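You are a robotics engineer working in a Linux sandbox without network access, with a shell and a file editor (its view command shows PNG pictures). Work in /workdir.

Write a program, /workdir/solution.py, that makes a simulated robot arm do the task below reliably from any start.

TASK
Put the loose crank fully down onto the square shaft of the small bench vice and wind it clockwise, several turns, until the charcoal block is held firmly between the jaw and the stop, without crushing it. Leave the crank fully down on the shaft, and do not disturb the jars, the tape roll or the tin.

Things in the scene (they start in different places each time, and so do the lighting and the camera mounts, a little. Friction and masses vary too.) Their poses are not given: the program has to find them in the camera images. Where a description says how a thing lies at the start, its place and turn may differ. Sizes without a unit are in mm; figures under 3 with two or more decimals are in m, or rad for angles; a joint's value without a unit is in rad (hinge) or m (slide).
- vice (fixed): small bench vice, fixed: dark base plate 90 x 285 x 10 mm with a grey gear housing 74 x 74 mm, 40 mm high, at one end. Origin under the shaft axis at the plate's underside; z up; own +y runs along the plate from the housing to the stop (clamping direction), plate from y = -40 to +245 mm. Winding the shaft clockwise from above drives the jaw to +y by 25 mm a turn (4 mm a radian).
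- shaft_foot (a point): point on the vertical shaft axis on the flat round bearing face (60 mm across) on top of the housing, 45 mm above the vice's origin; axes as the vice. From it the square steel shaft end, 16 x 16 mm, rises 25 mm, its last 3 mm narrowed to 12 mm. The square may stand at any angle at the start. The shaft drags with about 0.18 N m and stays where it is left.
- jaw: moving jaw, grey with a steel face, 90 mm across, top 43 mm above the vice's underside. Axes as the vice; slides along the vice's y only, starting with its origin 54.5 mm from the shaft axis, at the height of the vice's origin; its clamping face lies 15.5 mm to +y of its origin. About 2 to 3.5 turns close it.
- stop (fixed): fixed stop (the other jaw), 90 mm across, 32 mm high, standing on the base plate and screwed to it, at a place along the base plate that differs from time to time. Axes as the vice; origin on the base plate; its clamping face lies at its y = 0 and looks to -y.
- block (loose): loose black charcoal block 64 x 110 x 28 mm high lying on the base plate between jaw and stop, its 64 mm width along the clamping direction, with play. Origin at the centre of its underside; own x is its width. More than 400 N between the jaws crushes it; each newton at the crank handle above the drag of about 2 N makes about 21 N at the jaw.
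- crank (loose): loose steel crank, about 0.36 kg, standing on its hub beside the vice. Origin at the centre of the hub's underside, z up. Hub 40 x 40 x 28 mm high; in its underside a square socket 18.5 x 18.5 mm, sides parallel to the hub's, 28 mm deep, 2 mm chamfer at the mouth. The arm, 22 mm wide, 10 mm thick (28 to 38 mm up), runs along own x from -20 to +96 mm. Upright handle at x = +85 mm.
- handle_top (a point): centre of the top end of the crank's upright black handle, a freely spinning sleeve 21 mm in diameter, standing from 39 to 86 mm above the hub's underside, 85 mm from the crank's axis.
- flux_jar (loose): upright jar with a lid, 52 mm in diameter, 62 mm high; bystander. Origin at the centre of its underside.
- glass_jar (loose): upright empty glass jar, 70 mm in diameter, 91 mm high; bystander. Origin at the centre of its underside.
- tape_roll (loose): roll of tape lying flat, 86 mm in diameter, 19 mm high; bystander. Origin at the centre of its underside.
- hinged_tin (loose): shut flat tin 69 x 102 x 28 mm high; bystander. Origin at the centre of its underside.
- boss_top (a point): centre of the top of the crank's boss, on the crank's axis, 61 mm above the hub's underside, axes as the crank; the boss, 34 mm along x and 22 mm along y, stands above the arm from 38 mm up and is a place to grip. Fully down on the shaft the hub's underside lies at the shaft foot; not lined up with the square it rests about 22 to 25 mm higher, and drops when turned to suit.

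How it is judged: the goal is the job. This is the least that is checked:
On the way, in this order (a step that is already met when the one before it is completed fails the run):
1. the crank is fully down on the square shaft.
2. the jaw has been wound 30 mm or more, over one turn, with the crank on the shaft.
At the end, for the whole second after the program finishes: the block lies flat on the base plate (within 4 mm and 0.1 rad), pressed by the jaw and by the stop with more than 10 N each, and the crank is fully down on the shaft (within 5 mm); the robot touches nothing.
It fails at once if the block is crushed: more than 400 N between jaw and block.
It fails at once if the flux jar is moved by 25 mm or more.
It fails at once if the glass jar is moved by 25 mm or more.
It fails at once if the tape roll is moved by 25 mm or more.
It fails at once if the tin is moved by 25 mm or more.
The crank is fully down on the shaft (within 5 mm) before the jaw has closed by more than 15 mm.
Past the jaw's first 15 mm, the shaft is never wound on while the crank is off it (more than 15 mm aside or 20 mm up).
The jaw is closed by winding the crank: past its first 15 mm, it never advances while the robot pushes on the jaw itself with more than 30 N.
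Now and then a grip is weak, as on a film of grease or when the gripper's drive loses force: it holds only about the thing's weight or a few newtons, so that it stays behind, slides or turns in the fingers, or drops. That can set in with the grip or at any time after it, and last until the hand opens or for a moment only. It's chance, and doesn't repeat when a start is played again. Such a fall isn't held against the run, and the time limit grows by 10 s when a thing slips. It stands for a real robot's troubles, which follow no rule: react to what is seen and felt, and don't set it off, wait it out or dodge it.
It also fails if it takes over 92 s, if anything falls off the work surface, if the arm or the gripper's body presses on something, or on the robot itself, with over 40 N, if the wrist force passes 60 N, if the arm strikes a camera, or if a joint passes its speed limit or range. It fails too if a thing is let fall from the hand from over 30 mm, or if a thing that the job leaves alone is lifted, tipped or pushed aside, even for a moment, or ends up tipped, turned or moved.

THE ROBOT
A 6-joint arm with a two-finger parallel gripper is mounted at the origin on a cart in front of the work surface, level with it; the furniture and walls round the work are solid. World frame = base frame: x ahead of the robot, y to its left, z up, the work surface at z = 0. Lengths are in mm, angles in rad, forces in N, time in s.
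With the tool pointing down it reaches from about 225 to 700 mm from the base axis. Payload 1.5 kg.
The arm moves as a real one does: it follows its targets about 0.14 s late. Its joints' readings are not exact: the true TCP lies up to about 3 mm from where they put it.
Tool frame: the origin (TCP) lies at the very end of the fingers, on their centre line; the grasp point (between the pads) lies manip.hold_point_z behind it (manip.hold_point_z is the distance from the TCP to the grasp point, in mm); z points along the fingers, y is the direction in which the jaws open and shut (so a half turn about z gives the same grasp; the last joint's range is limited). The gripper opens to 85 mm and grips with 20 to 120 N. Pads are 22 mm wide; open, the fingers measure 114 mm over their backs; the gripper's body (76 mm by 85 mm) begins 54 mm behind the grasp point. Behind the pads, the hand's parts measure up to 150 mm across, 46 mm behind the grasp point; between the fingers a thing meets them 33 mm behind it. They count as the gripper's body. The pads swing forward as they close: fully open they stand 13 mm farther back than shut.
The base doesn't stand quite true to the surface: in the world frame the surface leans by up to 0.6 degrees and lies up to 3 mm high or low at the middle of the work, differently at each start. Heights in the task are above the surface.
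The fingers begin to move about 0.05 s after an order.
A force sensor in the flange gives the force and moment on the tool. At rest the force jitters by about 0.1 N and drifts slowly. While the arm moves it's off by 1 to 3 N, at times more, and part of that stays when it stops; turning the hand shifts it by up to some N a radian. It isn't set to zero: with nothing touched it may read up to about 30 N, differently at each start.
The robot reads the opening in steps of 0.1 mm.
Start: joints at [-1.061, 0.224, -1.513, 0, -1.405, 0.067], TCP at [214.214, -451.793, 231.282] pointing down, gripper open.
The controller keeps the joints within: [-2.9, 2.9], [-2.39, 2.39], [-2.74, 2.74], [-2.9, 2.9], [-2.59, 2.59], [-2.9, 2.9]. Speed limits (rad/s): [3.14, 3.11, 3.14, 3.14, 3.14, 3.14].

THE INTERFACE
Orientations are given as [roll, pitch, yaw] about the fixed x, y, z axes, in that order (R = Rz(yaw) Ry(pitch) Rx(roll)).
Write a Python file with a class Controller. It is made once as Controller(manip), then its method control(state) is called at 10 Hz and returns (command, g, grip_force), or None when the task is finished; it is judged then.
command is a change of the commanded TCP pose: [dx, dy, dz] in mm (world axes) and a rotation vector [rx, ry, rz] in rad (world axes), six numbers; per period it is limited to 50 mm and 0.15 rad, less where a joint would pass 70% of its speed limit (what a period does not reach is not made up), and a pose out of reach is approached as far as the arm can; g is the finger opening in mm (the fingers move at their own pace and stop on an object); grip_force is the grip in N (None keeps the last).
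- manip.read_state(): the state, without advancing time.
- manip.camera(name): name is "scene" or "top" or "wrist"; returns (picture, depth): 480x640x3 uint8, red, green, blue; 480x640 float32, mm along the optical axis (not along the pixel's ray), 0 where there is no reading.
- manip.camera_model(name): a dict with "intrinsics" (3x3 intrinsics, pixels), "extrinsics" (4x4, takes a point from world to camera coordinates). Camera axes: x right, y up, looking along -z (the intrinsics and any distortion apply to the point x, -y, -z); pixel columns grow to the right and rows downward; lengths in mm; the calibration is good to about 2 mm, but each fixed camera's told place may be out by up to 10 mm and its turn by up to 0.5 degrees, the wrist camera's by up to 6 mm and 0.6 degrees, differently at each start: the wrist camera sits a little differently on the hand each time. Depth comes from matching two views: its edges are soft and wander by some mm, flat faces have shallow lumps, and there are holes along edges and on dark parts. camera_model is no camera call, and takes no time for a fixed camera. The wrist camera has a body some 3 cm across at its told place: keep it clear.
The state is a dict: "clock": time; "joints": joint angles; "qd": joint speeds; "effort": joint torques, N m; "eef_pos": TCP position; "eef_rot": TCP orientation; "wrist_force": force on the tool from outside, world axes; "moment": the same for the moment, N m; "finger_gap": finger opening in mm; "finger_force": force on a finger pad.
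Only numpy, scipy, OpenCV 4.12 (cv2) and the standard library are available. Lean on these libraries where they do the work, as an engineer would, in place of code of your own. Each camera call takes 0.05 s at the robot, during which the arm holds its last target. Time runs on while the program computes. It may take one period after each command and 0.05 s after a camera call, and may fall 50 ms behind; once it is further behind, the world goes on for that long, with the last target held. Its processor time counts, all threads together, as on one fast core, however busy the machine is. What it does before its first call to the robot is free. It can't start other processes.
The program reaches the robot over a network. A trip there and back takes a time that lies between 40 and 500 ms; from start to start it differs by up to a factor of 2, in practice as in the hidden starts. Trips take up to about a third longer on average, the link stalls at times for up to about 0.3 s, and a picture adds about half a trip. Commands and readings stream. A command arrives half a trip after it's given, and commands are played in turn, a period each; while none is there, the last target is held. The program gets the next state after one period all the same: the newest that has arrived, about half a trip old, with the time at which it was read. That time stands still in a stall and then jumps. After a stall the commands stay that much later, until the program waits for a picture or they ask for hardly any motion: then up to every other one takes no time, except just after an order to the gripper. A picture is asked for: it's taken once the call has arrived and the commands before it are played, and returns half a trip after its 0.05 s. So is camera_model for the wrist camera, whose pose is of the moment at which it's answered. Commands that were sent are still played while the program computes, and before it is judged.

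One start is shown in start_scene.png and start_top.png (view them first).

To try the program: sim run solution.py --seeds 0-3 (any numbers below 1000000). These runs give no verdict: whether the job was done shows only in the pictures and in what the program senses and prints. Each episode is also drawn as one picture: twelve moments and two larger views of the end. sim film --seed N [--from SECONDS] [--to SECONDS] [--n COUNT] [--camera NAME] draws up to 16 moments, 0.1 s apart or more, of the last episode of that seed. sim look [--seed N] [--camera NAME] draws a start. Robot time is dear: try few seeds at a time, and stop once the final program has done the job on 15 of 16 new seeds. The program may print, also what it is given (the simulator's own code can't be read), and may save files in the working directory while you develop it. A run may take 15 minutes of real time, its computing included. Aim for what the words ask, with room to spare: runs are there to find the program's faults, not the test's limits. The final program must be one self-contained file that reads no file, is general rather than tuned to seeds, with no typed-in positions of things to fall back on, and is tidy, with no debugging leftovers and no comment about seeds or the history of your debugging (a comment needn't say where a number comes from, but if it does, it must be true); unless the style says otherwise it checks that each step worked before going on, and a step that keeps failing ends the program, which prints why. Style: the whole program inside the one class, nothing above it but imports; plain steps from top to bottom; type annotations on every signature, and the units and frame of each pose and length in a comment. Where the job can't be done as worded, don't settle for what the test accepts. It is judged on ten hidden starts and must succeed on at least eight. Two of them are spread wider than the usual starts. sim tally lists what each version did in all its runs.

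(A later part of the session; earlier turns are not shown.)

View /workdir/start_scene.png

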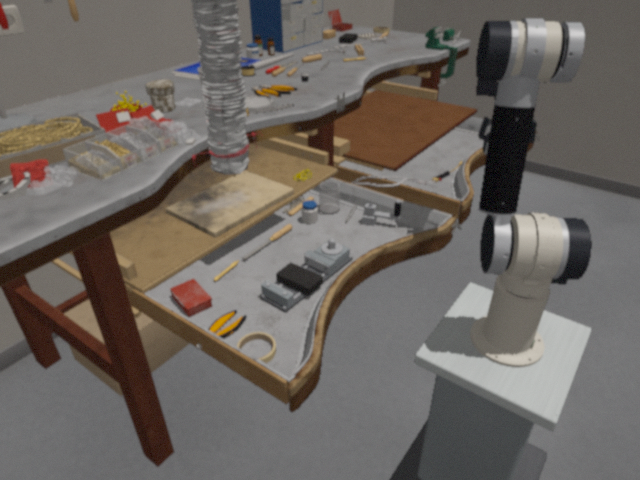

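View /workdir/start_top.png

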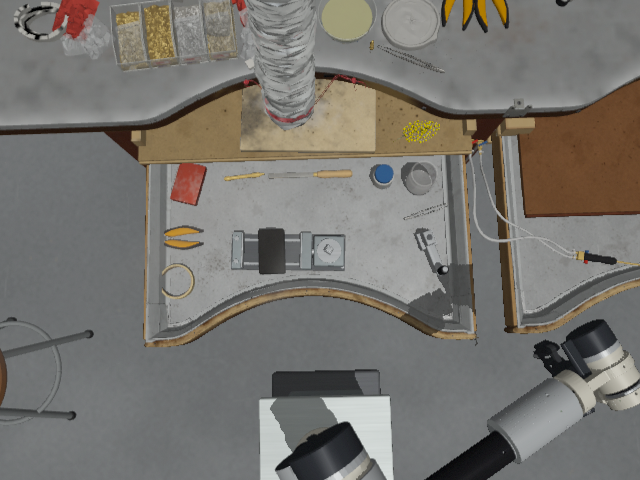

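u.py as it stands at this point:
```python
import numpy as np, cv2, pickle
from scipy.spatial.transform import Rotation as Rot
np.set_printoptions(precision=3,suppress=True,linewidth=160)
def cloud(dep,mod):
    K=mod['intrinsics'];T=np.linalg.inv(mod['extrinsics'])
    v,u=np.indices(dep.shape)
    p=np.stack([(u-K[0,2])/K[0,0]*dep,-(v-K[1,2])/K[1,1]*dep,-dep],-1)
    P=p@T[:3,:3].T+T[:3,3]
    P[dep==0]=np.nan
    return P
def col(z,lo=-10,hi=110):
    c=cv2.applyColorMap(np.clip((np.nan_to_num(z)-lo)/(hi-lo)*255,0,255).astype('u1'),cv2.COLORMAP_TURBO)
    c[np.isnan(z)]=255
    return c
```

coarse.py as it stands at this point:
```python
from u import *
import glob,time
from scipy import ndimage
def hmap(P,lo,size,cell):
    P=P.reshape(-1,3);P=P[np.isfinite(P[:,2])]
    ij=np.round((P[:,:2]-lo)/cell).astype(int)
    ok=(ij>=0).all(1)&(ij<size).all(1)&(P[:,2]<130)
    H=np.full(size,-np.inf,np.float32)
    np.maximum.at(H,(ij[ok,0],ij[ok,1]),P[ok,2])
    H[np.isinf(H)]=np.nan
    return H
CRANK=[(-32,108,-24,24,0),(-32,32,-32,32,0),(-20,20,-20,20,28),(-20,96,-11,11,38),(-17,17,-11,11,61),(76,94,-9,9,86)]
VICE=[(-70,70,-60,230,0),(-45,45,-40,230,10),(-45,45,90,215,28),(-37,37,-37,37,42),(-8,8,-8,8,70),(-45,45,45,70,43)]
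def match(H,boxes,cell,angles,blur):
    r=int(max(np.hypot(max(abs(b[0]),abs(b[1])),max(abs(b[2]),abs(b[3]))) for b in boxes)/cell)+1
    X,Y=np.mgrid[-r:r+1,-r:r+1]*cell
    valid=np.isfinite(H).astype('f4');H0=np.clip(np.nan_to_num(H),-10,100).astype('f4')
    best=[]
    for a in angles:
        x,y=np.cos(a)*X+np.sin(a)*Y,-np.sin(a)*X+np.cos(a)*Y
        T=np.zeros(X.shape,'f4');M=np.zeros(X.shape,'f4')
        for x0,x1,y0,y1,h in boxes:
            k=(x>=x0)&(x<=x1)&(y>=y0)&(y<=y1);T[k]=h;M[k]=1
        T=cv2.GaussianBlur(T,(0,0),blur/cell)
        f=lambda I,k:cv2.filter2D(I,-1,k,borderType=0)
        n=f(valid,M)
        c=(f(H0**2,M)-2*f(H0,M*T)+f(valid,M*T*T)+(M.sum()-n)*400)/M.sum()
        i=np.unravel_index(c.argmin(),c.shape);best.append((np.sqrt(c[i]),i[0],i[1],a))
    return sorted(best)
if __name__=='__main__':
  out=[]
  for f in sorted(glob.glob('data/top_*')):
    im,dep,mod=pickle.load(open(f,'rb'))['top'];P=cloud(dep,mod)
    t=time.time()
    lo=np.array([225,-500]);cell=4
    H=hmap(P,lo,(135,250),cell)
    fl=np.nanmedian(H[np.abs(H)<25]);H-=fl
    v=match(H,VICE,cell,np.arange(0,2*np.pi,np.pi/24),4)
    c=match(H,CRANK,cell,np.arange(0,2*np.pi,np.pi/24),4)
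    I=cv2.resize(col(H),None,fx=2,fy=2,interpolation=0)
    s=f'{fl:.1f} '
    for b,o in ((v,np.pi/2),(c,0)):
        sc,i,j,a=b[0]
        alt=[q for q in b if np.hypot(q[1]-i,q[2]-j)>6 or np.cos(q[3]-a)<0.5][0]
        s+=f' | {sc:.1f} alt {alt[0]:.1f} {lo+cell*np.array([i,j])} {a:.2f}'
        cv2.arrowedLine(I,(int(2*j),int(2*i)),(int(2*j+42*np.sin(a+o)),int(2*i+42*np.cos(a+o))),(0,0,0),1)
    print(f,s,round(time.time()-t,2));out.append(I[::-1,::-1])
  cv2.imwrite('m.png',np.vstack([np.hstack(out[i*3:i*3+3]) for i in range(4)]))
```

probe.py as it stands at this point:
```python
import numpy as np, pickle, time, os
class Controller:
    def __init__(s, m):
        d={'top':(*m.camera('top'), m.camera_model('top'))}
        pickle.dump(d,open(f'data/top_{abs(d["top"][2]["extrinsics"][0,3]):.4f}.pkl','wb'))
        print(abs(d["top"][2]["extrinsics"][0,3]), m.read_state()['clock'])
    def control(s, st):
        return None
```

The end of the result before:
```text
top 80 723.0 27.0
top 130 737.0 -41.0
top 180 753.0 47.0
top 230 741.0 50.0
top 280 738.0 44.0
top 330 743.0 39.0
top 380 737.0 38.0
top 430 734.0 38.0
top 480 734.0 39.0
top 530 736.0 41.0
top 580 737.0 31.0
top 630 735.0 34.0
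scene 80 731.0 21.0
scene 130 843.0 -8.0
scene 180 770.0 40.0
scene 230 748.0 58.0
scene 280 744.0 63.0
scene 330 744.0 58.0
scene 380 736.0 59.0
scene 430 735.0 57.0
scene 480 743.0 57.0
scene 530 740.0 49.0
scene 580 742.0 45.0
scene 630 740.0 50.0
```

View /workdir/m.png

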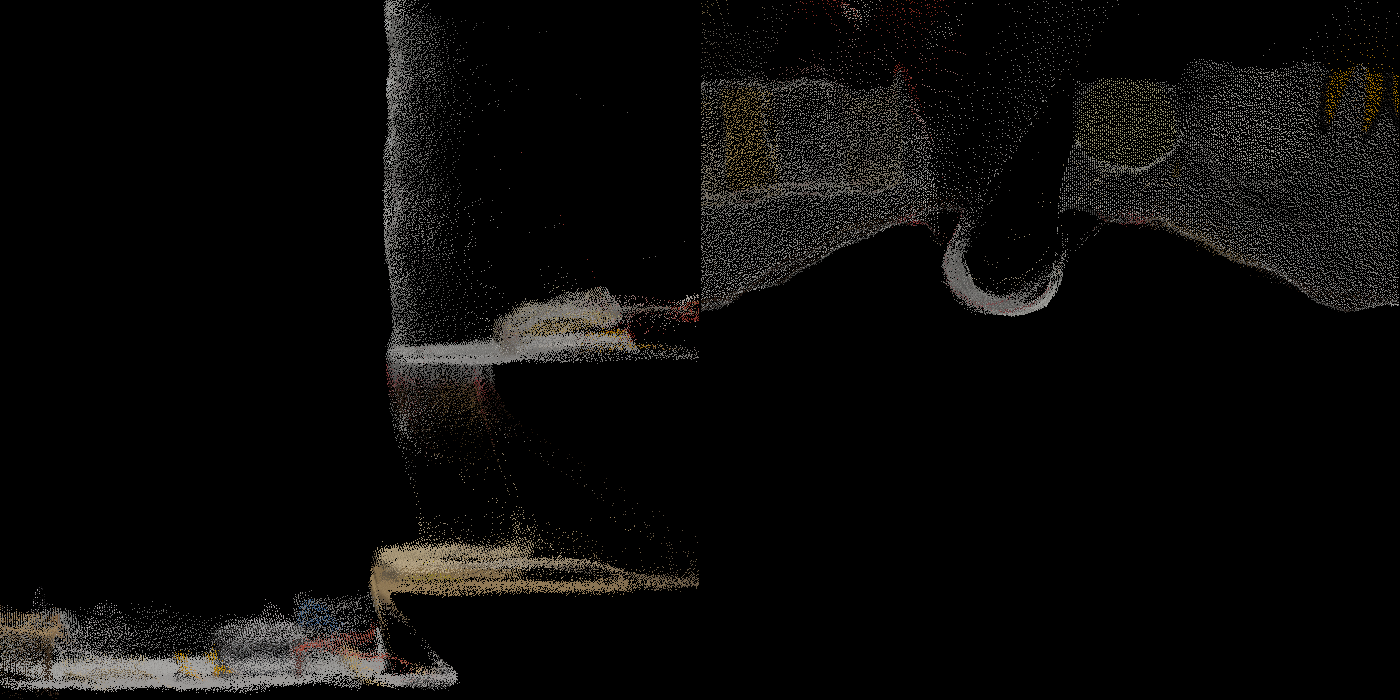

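```bash
cd /workdir; cat > mk.py <<'E'
import re
src=open('u.py').read()+open('coarse.py').read().split("if __name__")[0].replace('from u import *','')
src+='''
class Controller:
    def __init__(s,m):
        s.m=m;s.g=85;s.log=[];s.pics={};s.gen=s.run()
    def control(s,st):
        s.st=st;s.log.append((st,getattr(s,'p',None)))
        return next(s.gen,None)
    def step(s,p,R):
        c=np.r_[p-s.p,(R*s.R.inv()).as_rotvec()];s.p=p;s.R=R
        return c,s.g,40
    def move(s,p,yaw,tilt=0):
        p0=s.p;a0=s.a;a1=np.array([yaw,tilt]);p=np.array(p,float)
        n=int(np.ceil(max(np.linalg.norm(p-p0)/22,abs(a1-a0).max()/0.09,4)))
        for i in range(1,n+1):
            u=(1-np.cos(np.pi*i/n))/2;s.a=a0+u*(a1-a0)
            yield s.step(p0+u*(p-p0),Rot.from_euler('xyz',[np.pi,s.a[1],s.a[0]]))
        for i in range(5): yield s.step(s.p,s.R)
    def pic(s,n):
        s.pics[n]=(*s.m.camera('wrist'),s.m.camera_model('wrist'),s.m.read_state())
        st=s.pics[n][3];print(n,st['clock'],st['joints'],st['eef_pos']-s.p,st['wrist_force'])
    def run(s):
        s.p=s.st['eef_pos'];s.R=Rot.from_euler('xyz',s.st['eef_rot']);s.a=np.array([s.st['eef_rot'][2],0])
        im,dep,mod=*s.m.camera('top'),s.m.camera_model('top');P=cloud(dep,mod)
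        lo=np.array([225,-500]);cell=4
        H=hmap(P,lo,(135,250),cell);H-=np.nanmedian(H[np.abs(H)<25])
        v=match(H,VICE,cell,np.arange(-.5,.51,np.pi/24),4)[0];c=match(H,CRANK,cell,np.arange(0,2*np.pi,np.pi/24),4)[0]
        vp=lo+cell*np.array(v[1:3]);cp=lo+cell*np.array(c[1:3]);s.pics['est']=(vp,v[3],cp,c[3])
        u=lambda a:np.array([np.cos(a),np.sin(a)])
        az=np.arctan2(cp[1],cp[0]);y=c[3];y=(y-az+np.pi)%(2*np.pi)-np.pi+az
        if abs(y-az)>2.6:y-=np.pi*np.sign(y-az)
        yield from s.move([*(cp+30*u(c[3])-25*u(y)),135],y);s.pic('crank')
        yield from s.move([*(vp-25*u(-1.57)),135],-1.57);s.pic('shaft1')
        yield from s.move([*(vp-25*u(1.57)),135],1.57);s.pic('shaft2')
        yield from s.move([*(vp-25*u(1.57)+170*u(v[3]+1.57)),135],1.57);s.pic('stop')
        yield from s.move([*(vp),150],2.4,0.25);s.pic('tilt')
        s.pics['log']=s.log
        pickle.dump(s.pics,open(f'data/w_{abs(mod["extrinsics"][0,3]):.4f}.pkl','wb'))
'''
open('probe.py','w').write(src)
E
python3 mk.py; sim run probe.py --seeds 11-12; sim run probe.py --seeds 5
```

```text
seed 11: ran (13.32 s, 0.38 s of it while the program computed)
  peaks (forces smoothed over 0.04 s; joint_speed as a share of its limit): {'wrist_N': 1.12, 'joint_speed': 0.47}
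  printed:
    crank 2.8583 [-0.358  0.317 -1.632  0.    -1.191  0.56 ] [-0.085 -0.349  0.561] [-4.375  2.692 -3.349]
    shaft1 4.65 [ 0.083  0.32  -1.628 -0.002 -1.193  1.654] [ 0.313 -0.573  0.601] [-5.747  3.168 -3.542]
    shaft2 8.8333 [-0.016  0.325 -1.622  0.001 -1.195 -1.587] [-0.111 -0.358  0.588] [-2.786  8.25  -3.696]
    stop 10.3167 [ 0.298  0.408 -1.512  0.001 -1.221 -1.272] [ 0.182 -0.584  0.75 ] [-2.639  7.821 -3.079]
    tilt 11.9917 [ 0.148  0.172 -1.82  -0.228 -1.004 -2.143] [0.127 0.109 0.487] [-5.725 10.096 -4.065]
seed 12: ran (15.67 s, 0.42 s of it while the program computed)
  peaks (forces smoothed over 0.04 s; joint_speed as a share of its limit): {'wrist_N': 1.27, 'joint_speed': 0.55}
  printed:
    crank 3.4417 [-0.492  0.452 -1.452  0.001 -1.238 -1.278] [-0.048 -0.399  0.659] [ 5.269  6.619 -1.664]
    shaft1 6.85 [ 0.208  0.431 -1.482 -0.    -1.229  1.779] [ 0.159 -0.099  0.536] [ 2.677  8.645 -1.727]
    shaft2 11.0583 [ 0.117  0.417 -1.5    0.001 -1.225 -1.454] [ 0.102 -0.406  0.614] [ 6.152  7.709 -1.875]
    stop 12.5583 [ 0.395  0.556 -1.303  0.001 -1.282 -1.175] [ 0.185 -0.572  0.623] [ 6.186  7.868 -2.048]
    tilt 14.3417 [ 0.28   0.293 -1.675 -0.243 -1.055 -2.013] [0.083 0.058 0.478] [ 6.071  9.97  -1.601]
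seed 11 drawn, picture: /workdir/pics/film_15_11.png
seed 12 drawn, picture: /workdir/pics/film_15_12.png
2 run
seed 5: ran (17.64 s, 0.4 s of it while the program computed)
  peaks (forces smoothed over 0.04 s; joint_speed as a share of its limit): {'wrist_N': 1.29, 'joint_speed': 0.51}
  printed:
    crank 4.5167 [-0.48   0.477 -1.417  0.    -1.249 -2.313] [-0.076 -0.48   0.612] [  3.057 -15.304  -0.963]
    shaft1 8.975 [ 0.135  0.595 -1.247 -0.    -1.3    1.705] [ 0.159 -0.072  0.533] [ 3.376 -7.335 -1.461]
    shaft2 13.1333 [ 0.052  0.589 -1.255  0.001 -1.299 -1.518] [-0.087 -0.441  0.574] [  2.089 -14.909  -1.729]
    stop 14.5917 [ 0.311  0.708 -1.074  0.001 -1.359 -1.258] [ 0.205 -0.688  0.652] [  2.199 -15.052  -1.568]
    tilt 16.325 [ 0.193  0.445 -1.472 -0.225 -1.086 -2.116] [0.091 0.155 0.42 ] [  3.97  -12.758  -1.013]
seed 5 drawn, picture: /workdir/pics/film_16_5.png
1 run
```

```bash
cd /workdir; python3 -c "
from u import *
import glob
for k,f in enumerate(sorted(glob.glob('data/w_*'))):
    d=pickle.load(open(f,'rb'));rows=[]
    for n in ('crank','shaft1','shaft2','stop'):
        im,dep,mod,st=d[n];P=cloud(dep,mod)
        rows.append(np.hstack([im[...,::-1],col(P[...,2])]))
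    cv2.imwrite(f'm{k}.png',np.vstack(rows))
"
```

View /workdir/m0.png

View /workdir/m1.png

View /workdir/m2.png

View /workdir/pics/film_16_5.png

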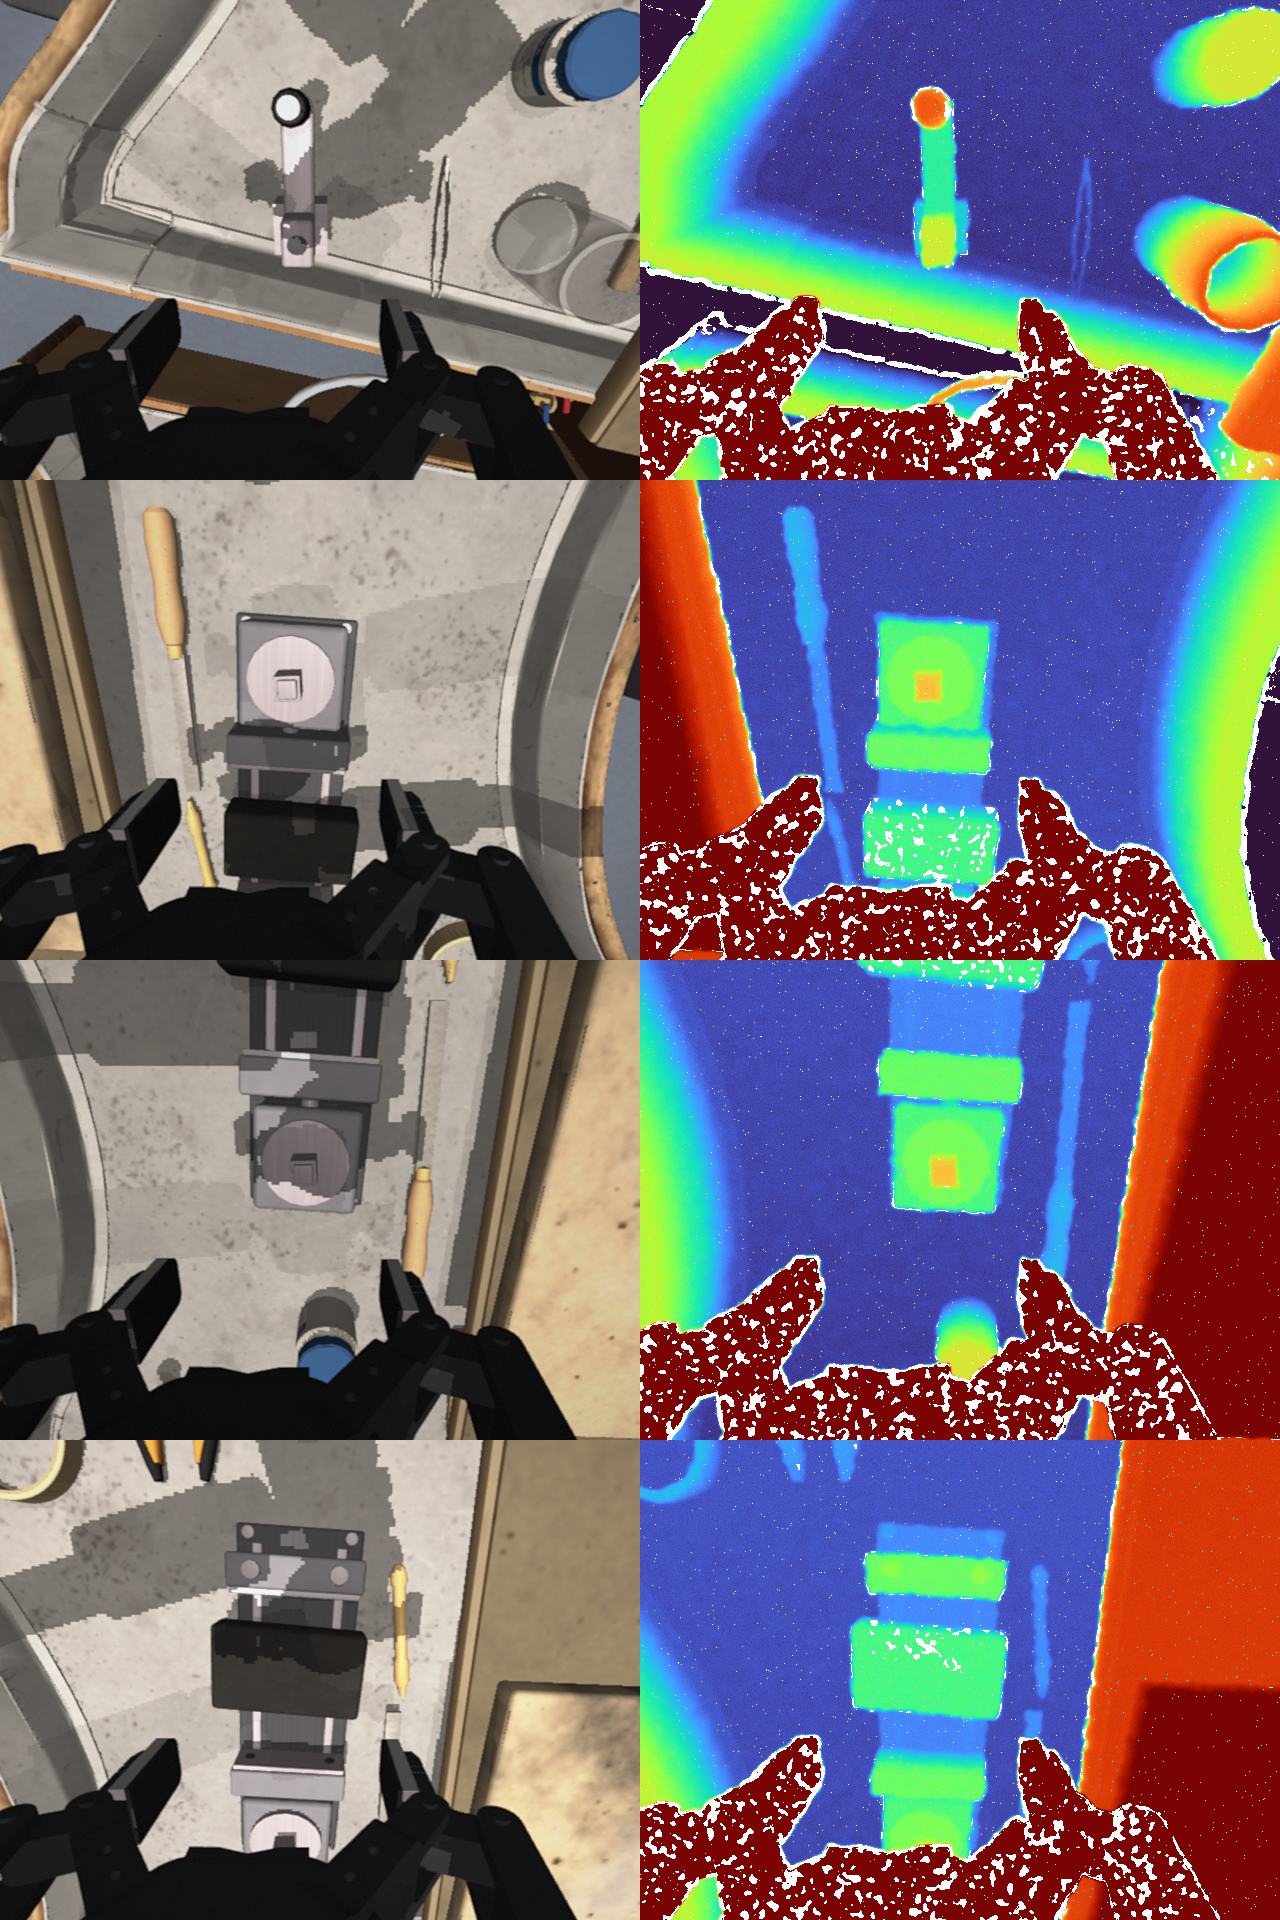

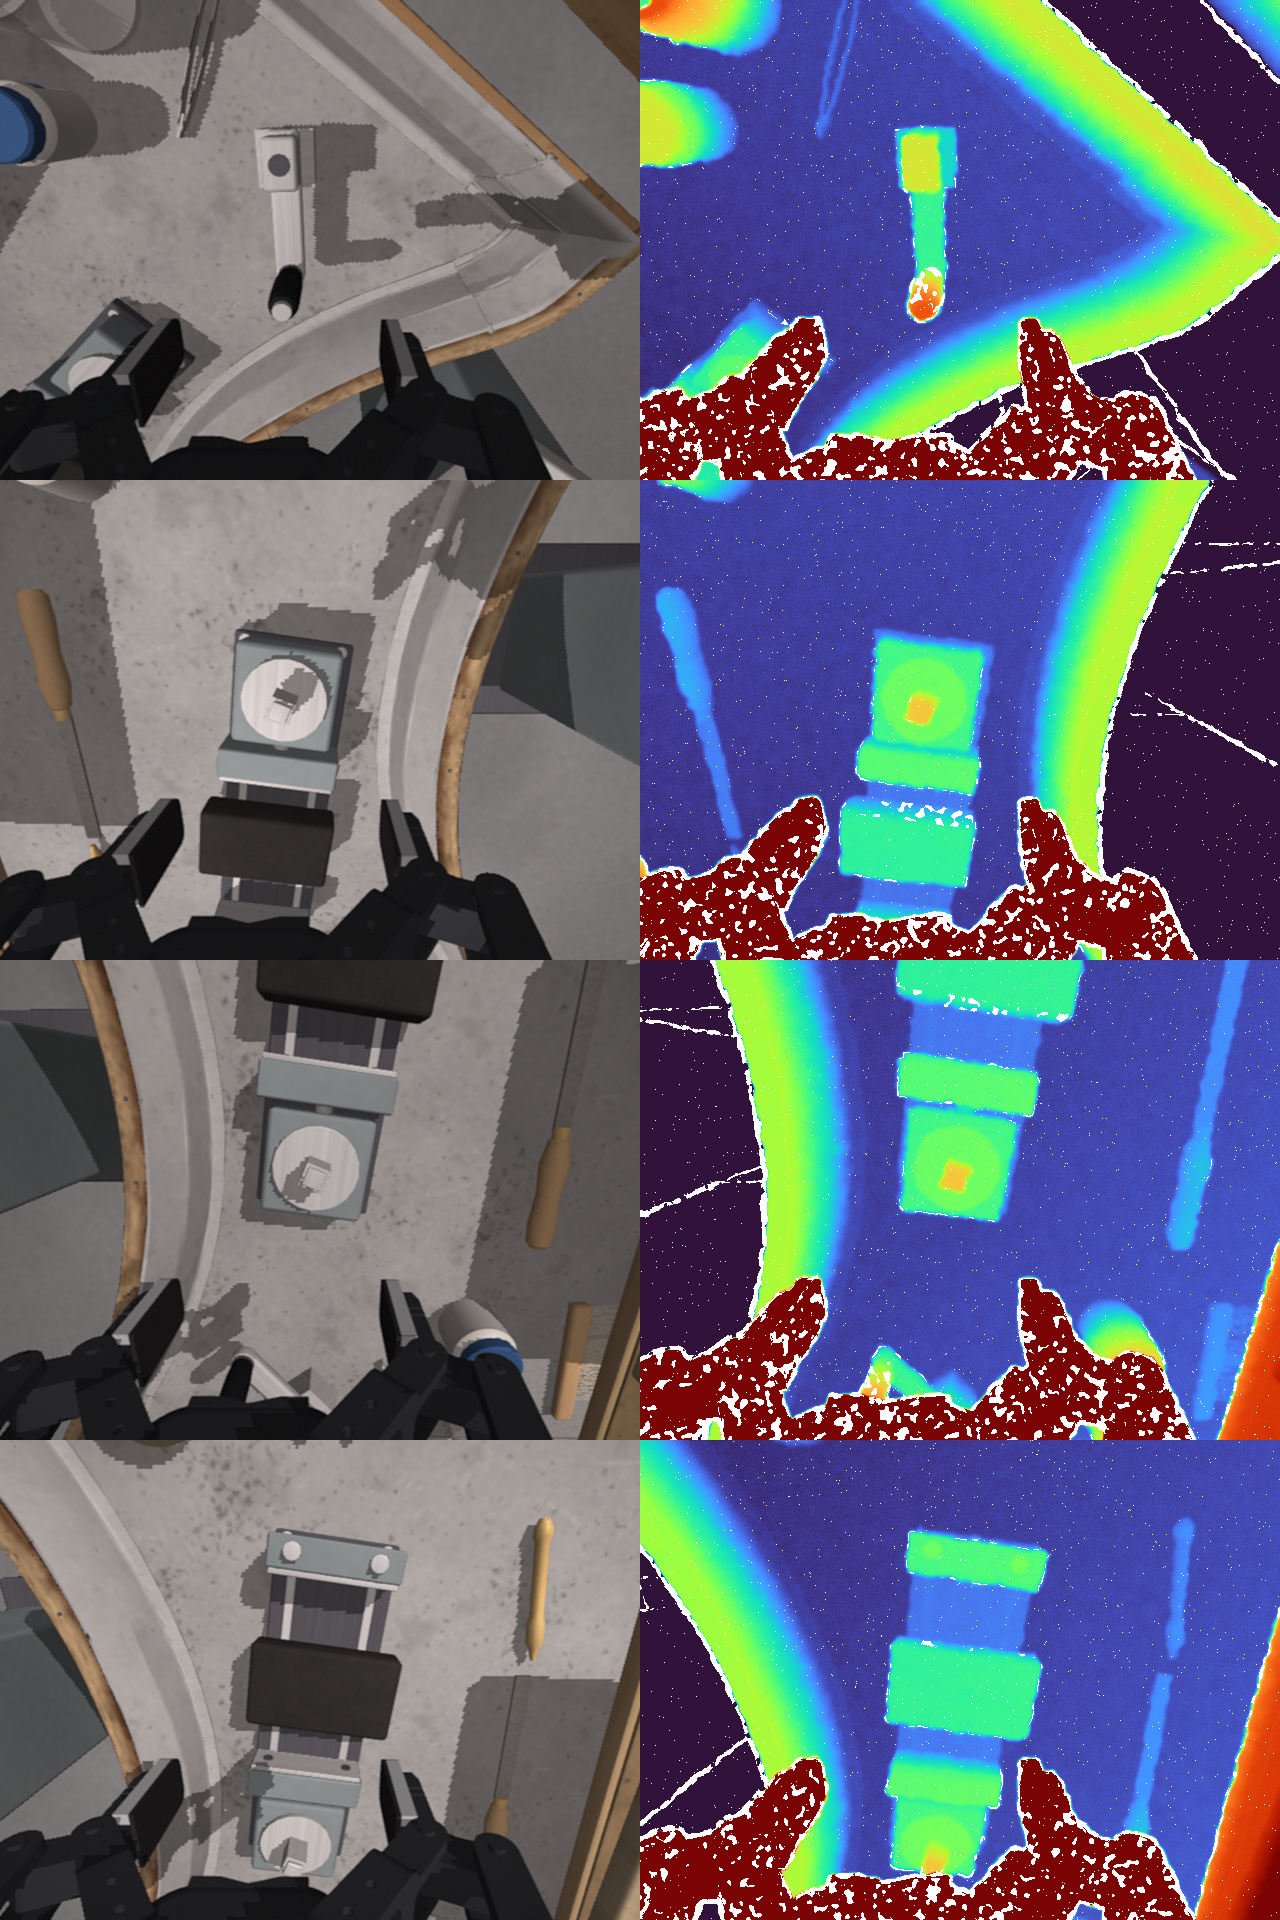

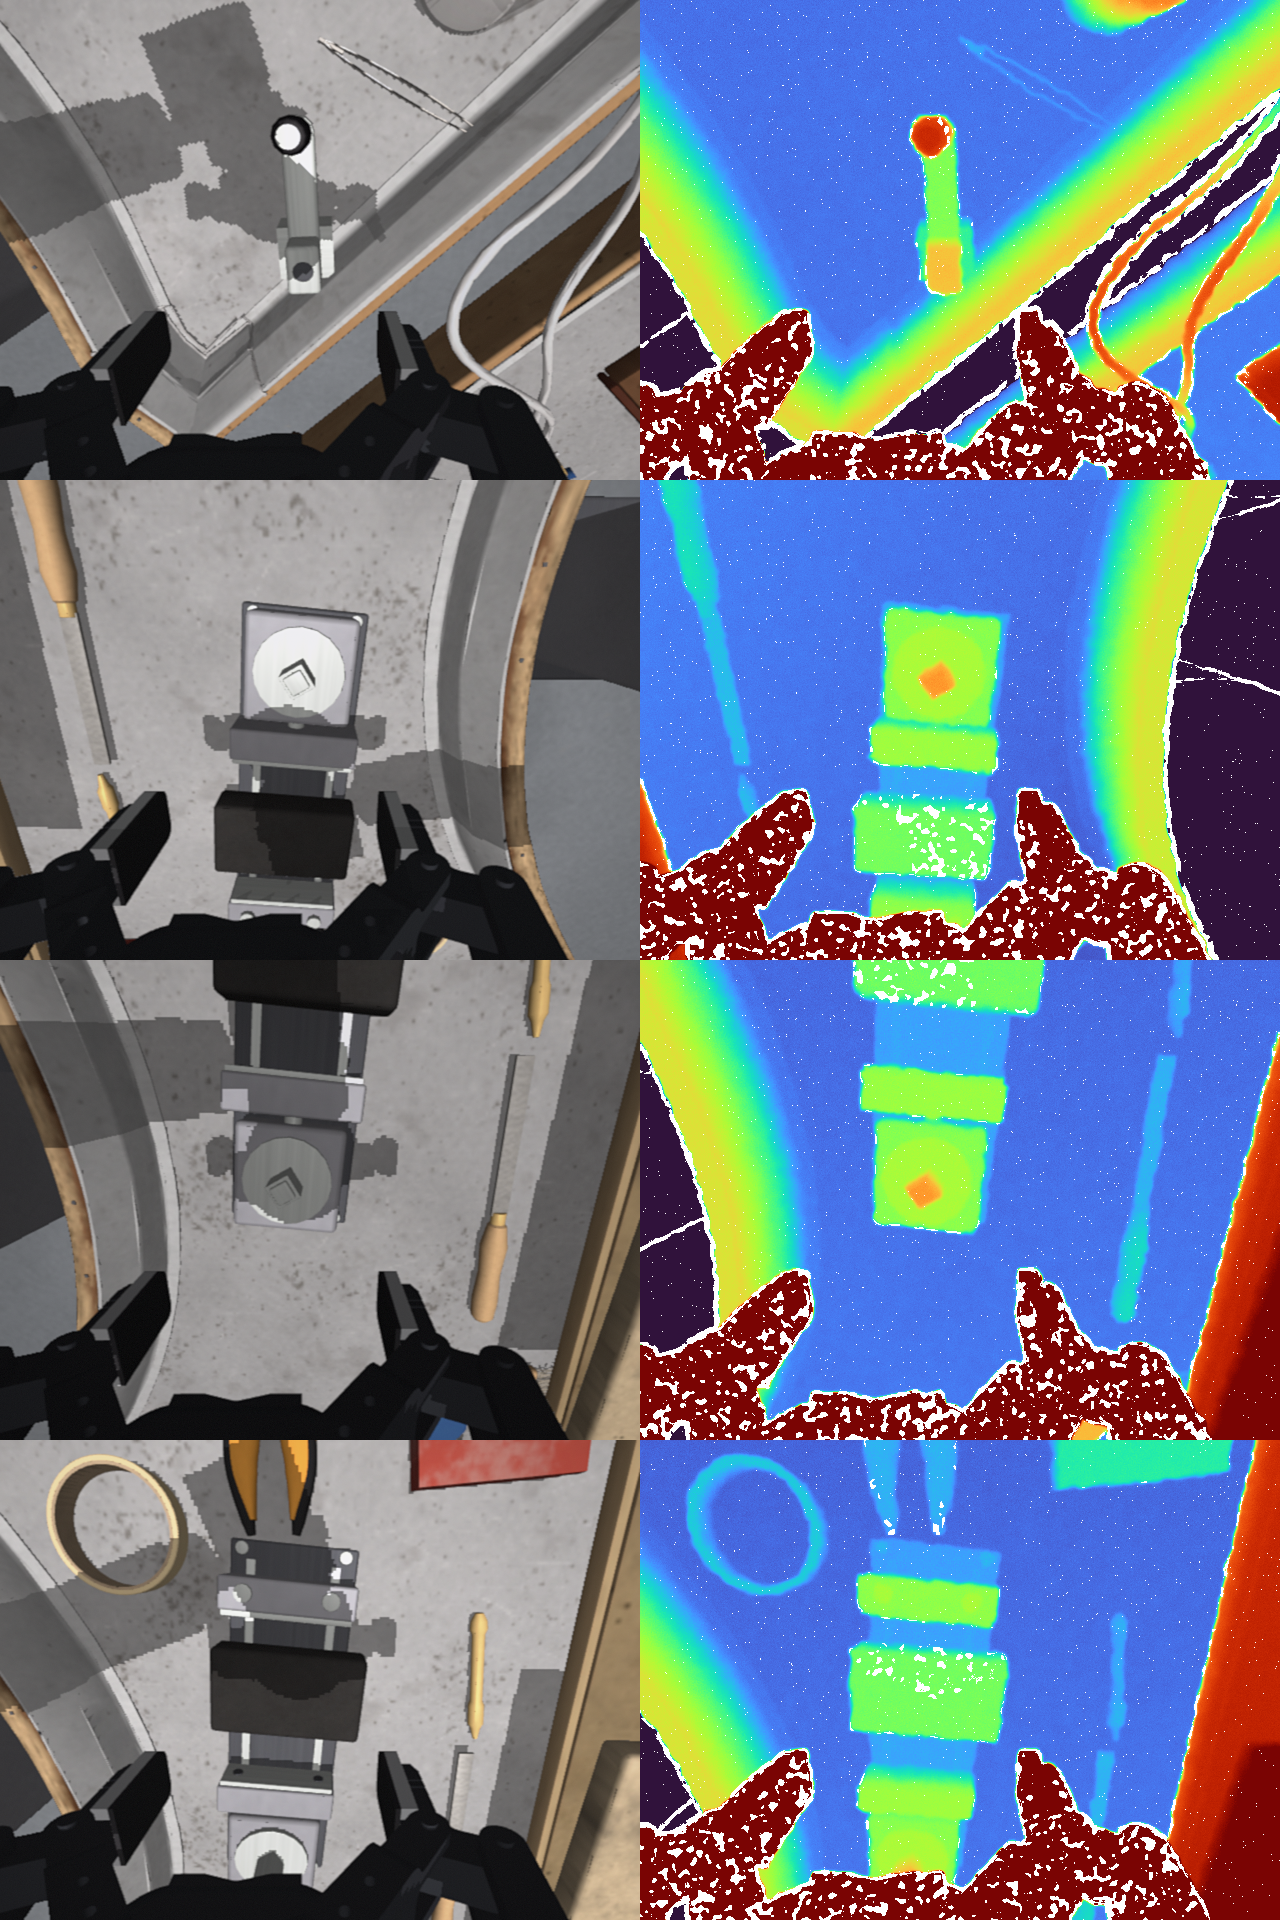

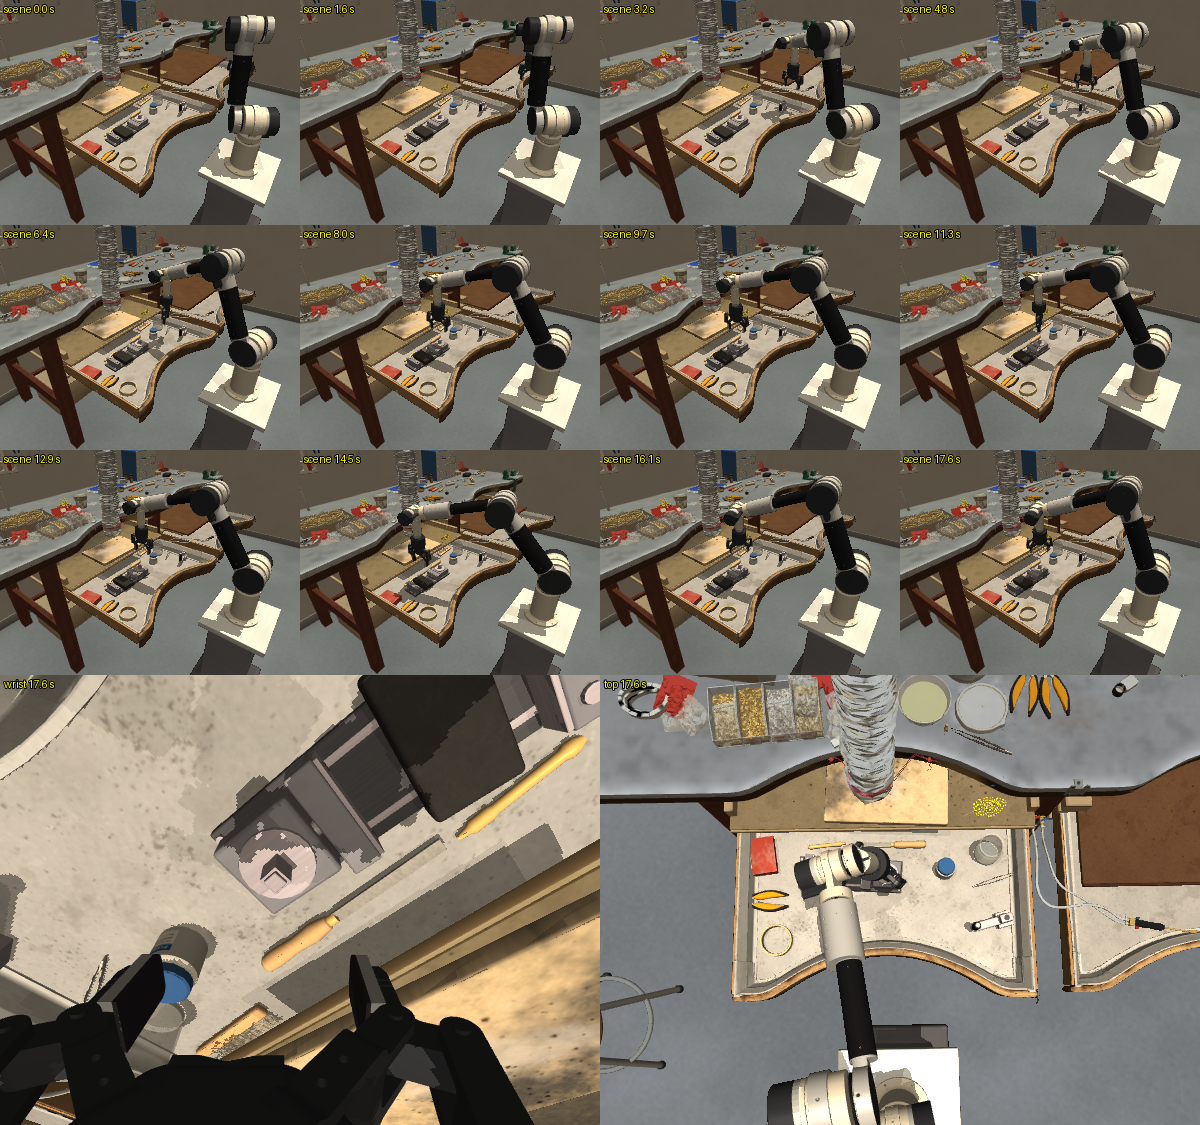

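```bash
cd /workdir; cat > fit.py <<'E'
from u import *
import glob,time
from scipy.optimize import least_squares, approx_fprime
# part: x,y,z0,z1,sx,sy(0=round),turn
def render(o,d,parts):
    best=np.full(d.shape[1],np.inf,'f4')
    for x,y,z0,z1,sx,sy,a in parts:
        c,s=np.float32(np.cos(a)),np.float32(np.sin(a))
        ox,oy=float(c*(o[0]-x)+s*(o[1]-y)),float(c*(o[1]-y)-s*(o[0]-x))
        dx,dy=c*d[0]+s*d[1],c*d[1]-s*d[0]
        sp=[(float(z0-o[2])/d[2],float(z1-o[2])/d[2])]
        if sy: sp+=[((-sx/2-ox)/dx,(sx/2-ox)/dx),((-sy/2-oy)/dy,(sy/2-oy)/dy)]
        else:
            A=dx*dx+dy*dy;m=-(ox*dx+oy*dy)/A;h=np.sqrt(np.maximum(m*m-(ox*ox+oy*oy-sx*sx/4)/A,0));sp+=[(m-h,m+h)]
        near=np.max([np.minimum(*q) for q in sp],0);far=np.min([np.maximum(*q) for q in sp],0)
        best=np.where(near<far,np.minimum(best,near),best)
    return best
def fit(pic,model,x0,step,sig=1.3,show=None):
    im,dep,mod=pic[:3];K=mod['intrinsics'];T=np.linalg.inv(mod['extrinsics'])
    v,u=np.indices(dep.shape)
    rays=(np.stack([(u-K[0,2])/K[0,0],-(v-K[1,2])/K[1,1],-np.ones_like(u)],-1)@T[:3,:3].T).astype('f4')
    def draw(x,r):
        p,R,parts=model(x)
        return render(R.T@(T[:3,3]-p),R.T.astype('f4')@r.reshape(-1,3).T,parts).reshape(r.shape[:2])
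    m=np.isfinite(draw(x0,rays[::4,::4])).astype('u1');m=cv2.dilate(cv2.resize(m,(640,480),interpolation=0),np.ones((17,17),'u1'))
    a,b,w,h=cv2.boundingRect(m);sl=np.s_[b:b+h,a:a+w]
    use=((m>0)&(dep>0)&(cv2.dilate(((dep>0)&(dep<165)).astype('u1'),np.ones((11,11),'u1'))==0))[sl]
    bg=cv2.dilate(dep,np.ones((11,11),'u1'))[sl];r=np.ascontiguousarray(rays[sl]);obs=dep[sl]
    def img(q):
        t=draw(x0+q*step,r);return cv2.GaussianBlur(np.where(np.isfinite(t),t,bg),(0,0),sig)-obs
    f=lambda q:img(q)[use].astype(float)
    res=least_squares(f,np.zeros(len(x0)),lambda q:approx_fprime(q,f,1.0),loss='soft_l1',f_scale=3,xtol=.01,ftol=1e-3,max_nfev=15)
    if show is not None: show.append(np.where(use,img(res.x),np.nan))
    return x0+res.x*step,np.mean(np.minimum(abs(res.fun),20)),res.njev
def pose(x): return x[:3],Rot.from_euler('xyz',x[3:6]).as_matrix()
def crank(x): return *pose(x),[(0,0,0,28,40,40,0),(38,0,28,38,116,22,0),(0,0,38,61,34,22,0),(85,0,38,86,21,0,0)]
def vice(x): return *pose(x),[(0,102.5,0,10,90,285,0),(0,0,0,40,74,74,0),(0,0,40,45,60,0,0),(0,0,45,67,16,16,x[6]),(0,0,67,70,12,12,x[6]),(0,57,10,43,90,26,0)]
def vice1(x): p,R,P=vice(x);return p,R,P[1:]
if __name__=='__main__':
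  show=[]
  for f in sorted(glob.glob('data/w_*')):
    d=pickle.load(open(f,'rb'));vp,va,cp,ca=d['est'];print(f,d['est'])
    t=time.time();x=np.r_[cp,0,0,0,ca];S=np.array([.5,.5,.5,.01,.01,.01])
    for i in range(3):x,e,n=fit(d['crank'],crank,x,S,show=show if i==2 else None);print(' crank',x,e,n,time.time()-t)
    for nm in ('shaft1','shaft2','tilt'):
        x=np.r_[vp,0,0,0,va,0.3]
        for i in range(3):t=time.time();x,e,n=fit(d[nm],vice1,x,np.r_[S,.08],show=show if i==2 else None)
        print(' ',nm,x,e,n,time.time()-t)
  ims=[cv2.resize(col(np.pad(s,((0,260-s.shape[0]),(0,220-s.shape[1])),constant_values=np.nan),-10,10),None,fx=2,fy=2,interpolation=0) for s in show]
  cv2.imwrite('m.png',np.vstack([np.hstack(ims[i*4:i*4+4]) for i in range(3)]))
E
OMP_NUM_THREADS=1 python3 fit.py 2>&1 | grep -v Warn
cat > kin.py <<'E'
from u import *
import glob
from scipy.optimize import least_squares
L=[s for f in glob.glob('data/w_*') for s,_ in pickle.load(open(f,'rb'))['log']]
q=np.array([s['joints'] for s in L]);p=np.array([s['eef_pos'] for s in L]);R=Rot.from_euler('xyz',[s['eef_rot'] for s in L])
def fk(q,a):
    r=Rot.from_euler('z',q[:,0]);P=r.apply([a[0],a[1],a[2]])
    r=r*Rot.from_euler('y',q[:,1]);P+=r.apply([a[3],0,a[4]])
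    r=r*Rot.from_euler('y',-q[:,2]);P+=r.apply([a[5],0,a[6]])
    r=r*Rot.from_euler('z',q[:,3]);P+=r.apply([0,a[7],0]);r=r*Rot.from_euler('y',-q[:,4])*Rot.from_euler('z',q[:,5]);P+=r.apply([0,0,a[8]])
    return P,r
s=least_squares(lambda a:(fk(q,a)[0]-p).ravel(),np.ones(9)*100);print(s.x,abs(s.fun).max())
print((fk(q,s.x)[1].inv()*R).as_euler('xyz')[::60])
E
python3 kin.py
```

View /workdir/m.png

```text
data/w_0.2411.pkl (array([609,  24]), np.float64(-0.10730091830127597), array([ 489, -296]), np.float64(1.832595714594046))
 crank [ 489.298 -287.404   -3.134    0.015    0.019    1.849] 3.3632364028239454 15 0.2581355571746826
 crank [ 488.641 -287.481   -3.843    0.033    0.006    1.851] 3.269797017307419 9 0.3901336193084717
 crank [ 488.641 -287.481   -3.843    0.033    0.006    1.851] 3.276300810891488 2 0.4580721855163574
  shaft1 [610.753  17.182  -1.398   0.007   0.019  -0.061   0.097] 2.2997324331985287 1 0.08877754211425781
  shaft2 [616.688  28.204  -2.172   0.035   0.001  -0.07    0.111] 2.4536911781505664 3 0.12118887901306152
  tilt [612.198  27.787  -3.121   0.044   0.018  -0.061   0.188] 2.7629449296609776 2 0.14355897903442383
data/w_11.7049.pkl (array([509, -16]), np.float64(-0.10730091830127597), array([ 497, -252]), np.float64(2.22529479629277))
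 crank [ 502.811 -251.328   -2.959    0.027    0.007    2.244] 2.824352355230422 7 0.1245429515838623
 crank [ 503.307 -251.041   -2.945    0.019    0.006    2.248] 2.897376112381557 4 0.20645666122436523
 crank [ 503.307 -251.041   -2.945    0.019    0.006    2.248] 2.897116684646111 2 0.276965856552124
  shaft1 [515.996  -8.818  -2.906  -0.008   0.02   -0.131  -0.161] 2.4143390815256005 2 0.07317686080932617
  shaft2 [524.473 -15.617  -3.726   0.047  -0.011  -0.137   0.51 ] 2.919192586585474 1 0.0731046199798584
  tilt [526.237 -11.992  -2.485   0.048   0.011  -0.131  -0.181] 2.958267811660436 3 0.1150670051574707
data/w_23.2443.pkl (array([545,  56]), np.float64(-0.10730091830127597), array([ 473, -296]), np.float64(0.7853981633974483))
 crank [ 474.729 -301.346    6.64     0.069   -0.024    0.857] 4.051002669159324 10 0.17929601669311523
 crank [ 474.728 -301.349    6.64     0.069   -0.024    0.857] 4.413568631829618 2 0.2452998161315918
 crank [ 474.489 -301.628    6.604    0.072   -0.021    0.861] 4.414297448192046 2 0.3124227523803711
  shaft1 [541.33   42.624   6.092  -0.01    0.001  -0.091   0.67 ] 2.2647432242059717 4 0.16134142875671387
  shaft2 [541.601  50.123   5.053   0.047  -0.007  -0.086   0.671] 2.8147986724433123 2 0.12313389778137207
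  tilt [538.419  48.644   4.582   0.026   0.011  -0.086   0.575] 2.6094493134645327 2 0.12926054000854492
[  0.    12.6  261.58  -0.   357.35   0.   425.45 -45.9  308.35] 7.617018127348274e-12
[[ 0.     0.     3.142]
 [ 0.    -0.     3.142]
 [-0.     0.     3.142]
 [-0.     0.     3.142]
 [-0.    -0.     3.142]
 [ 0.     0.     3.142]
 [-0.     0.     3.142]]
```

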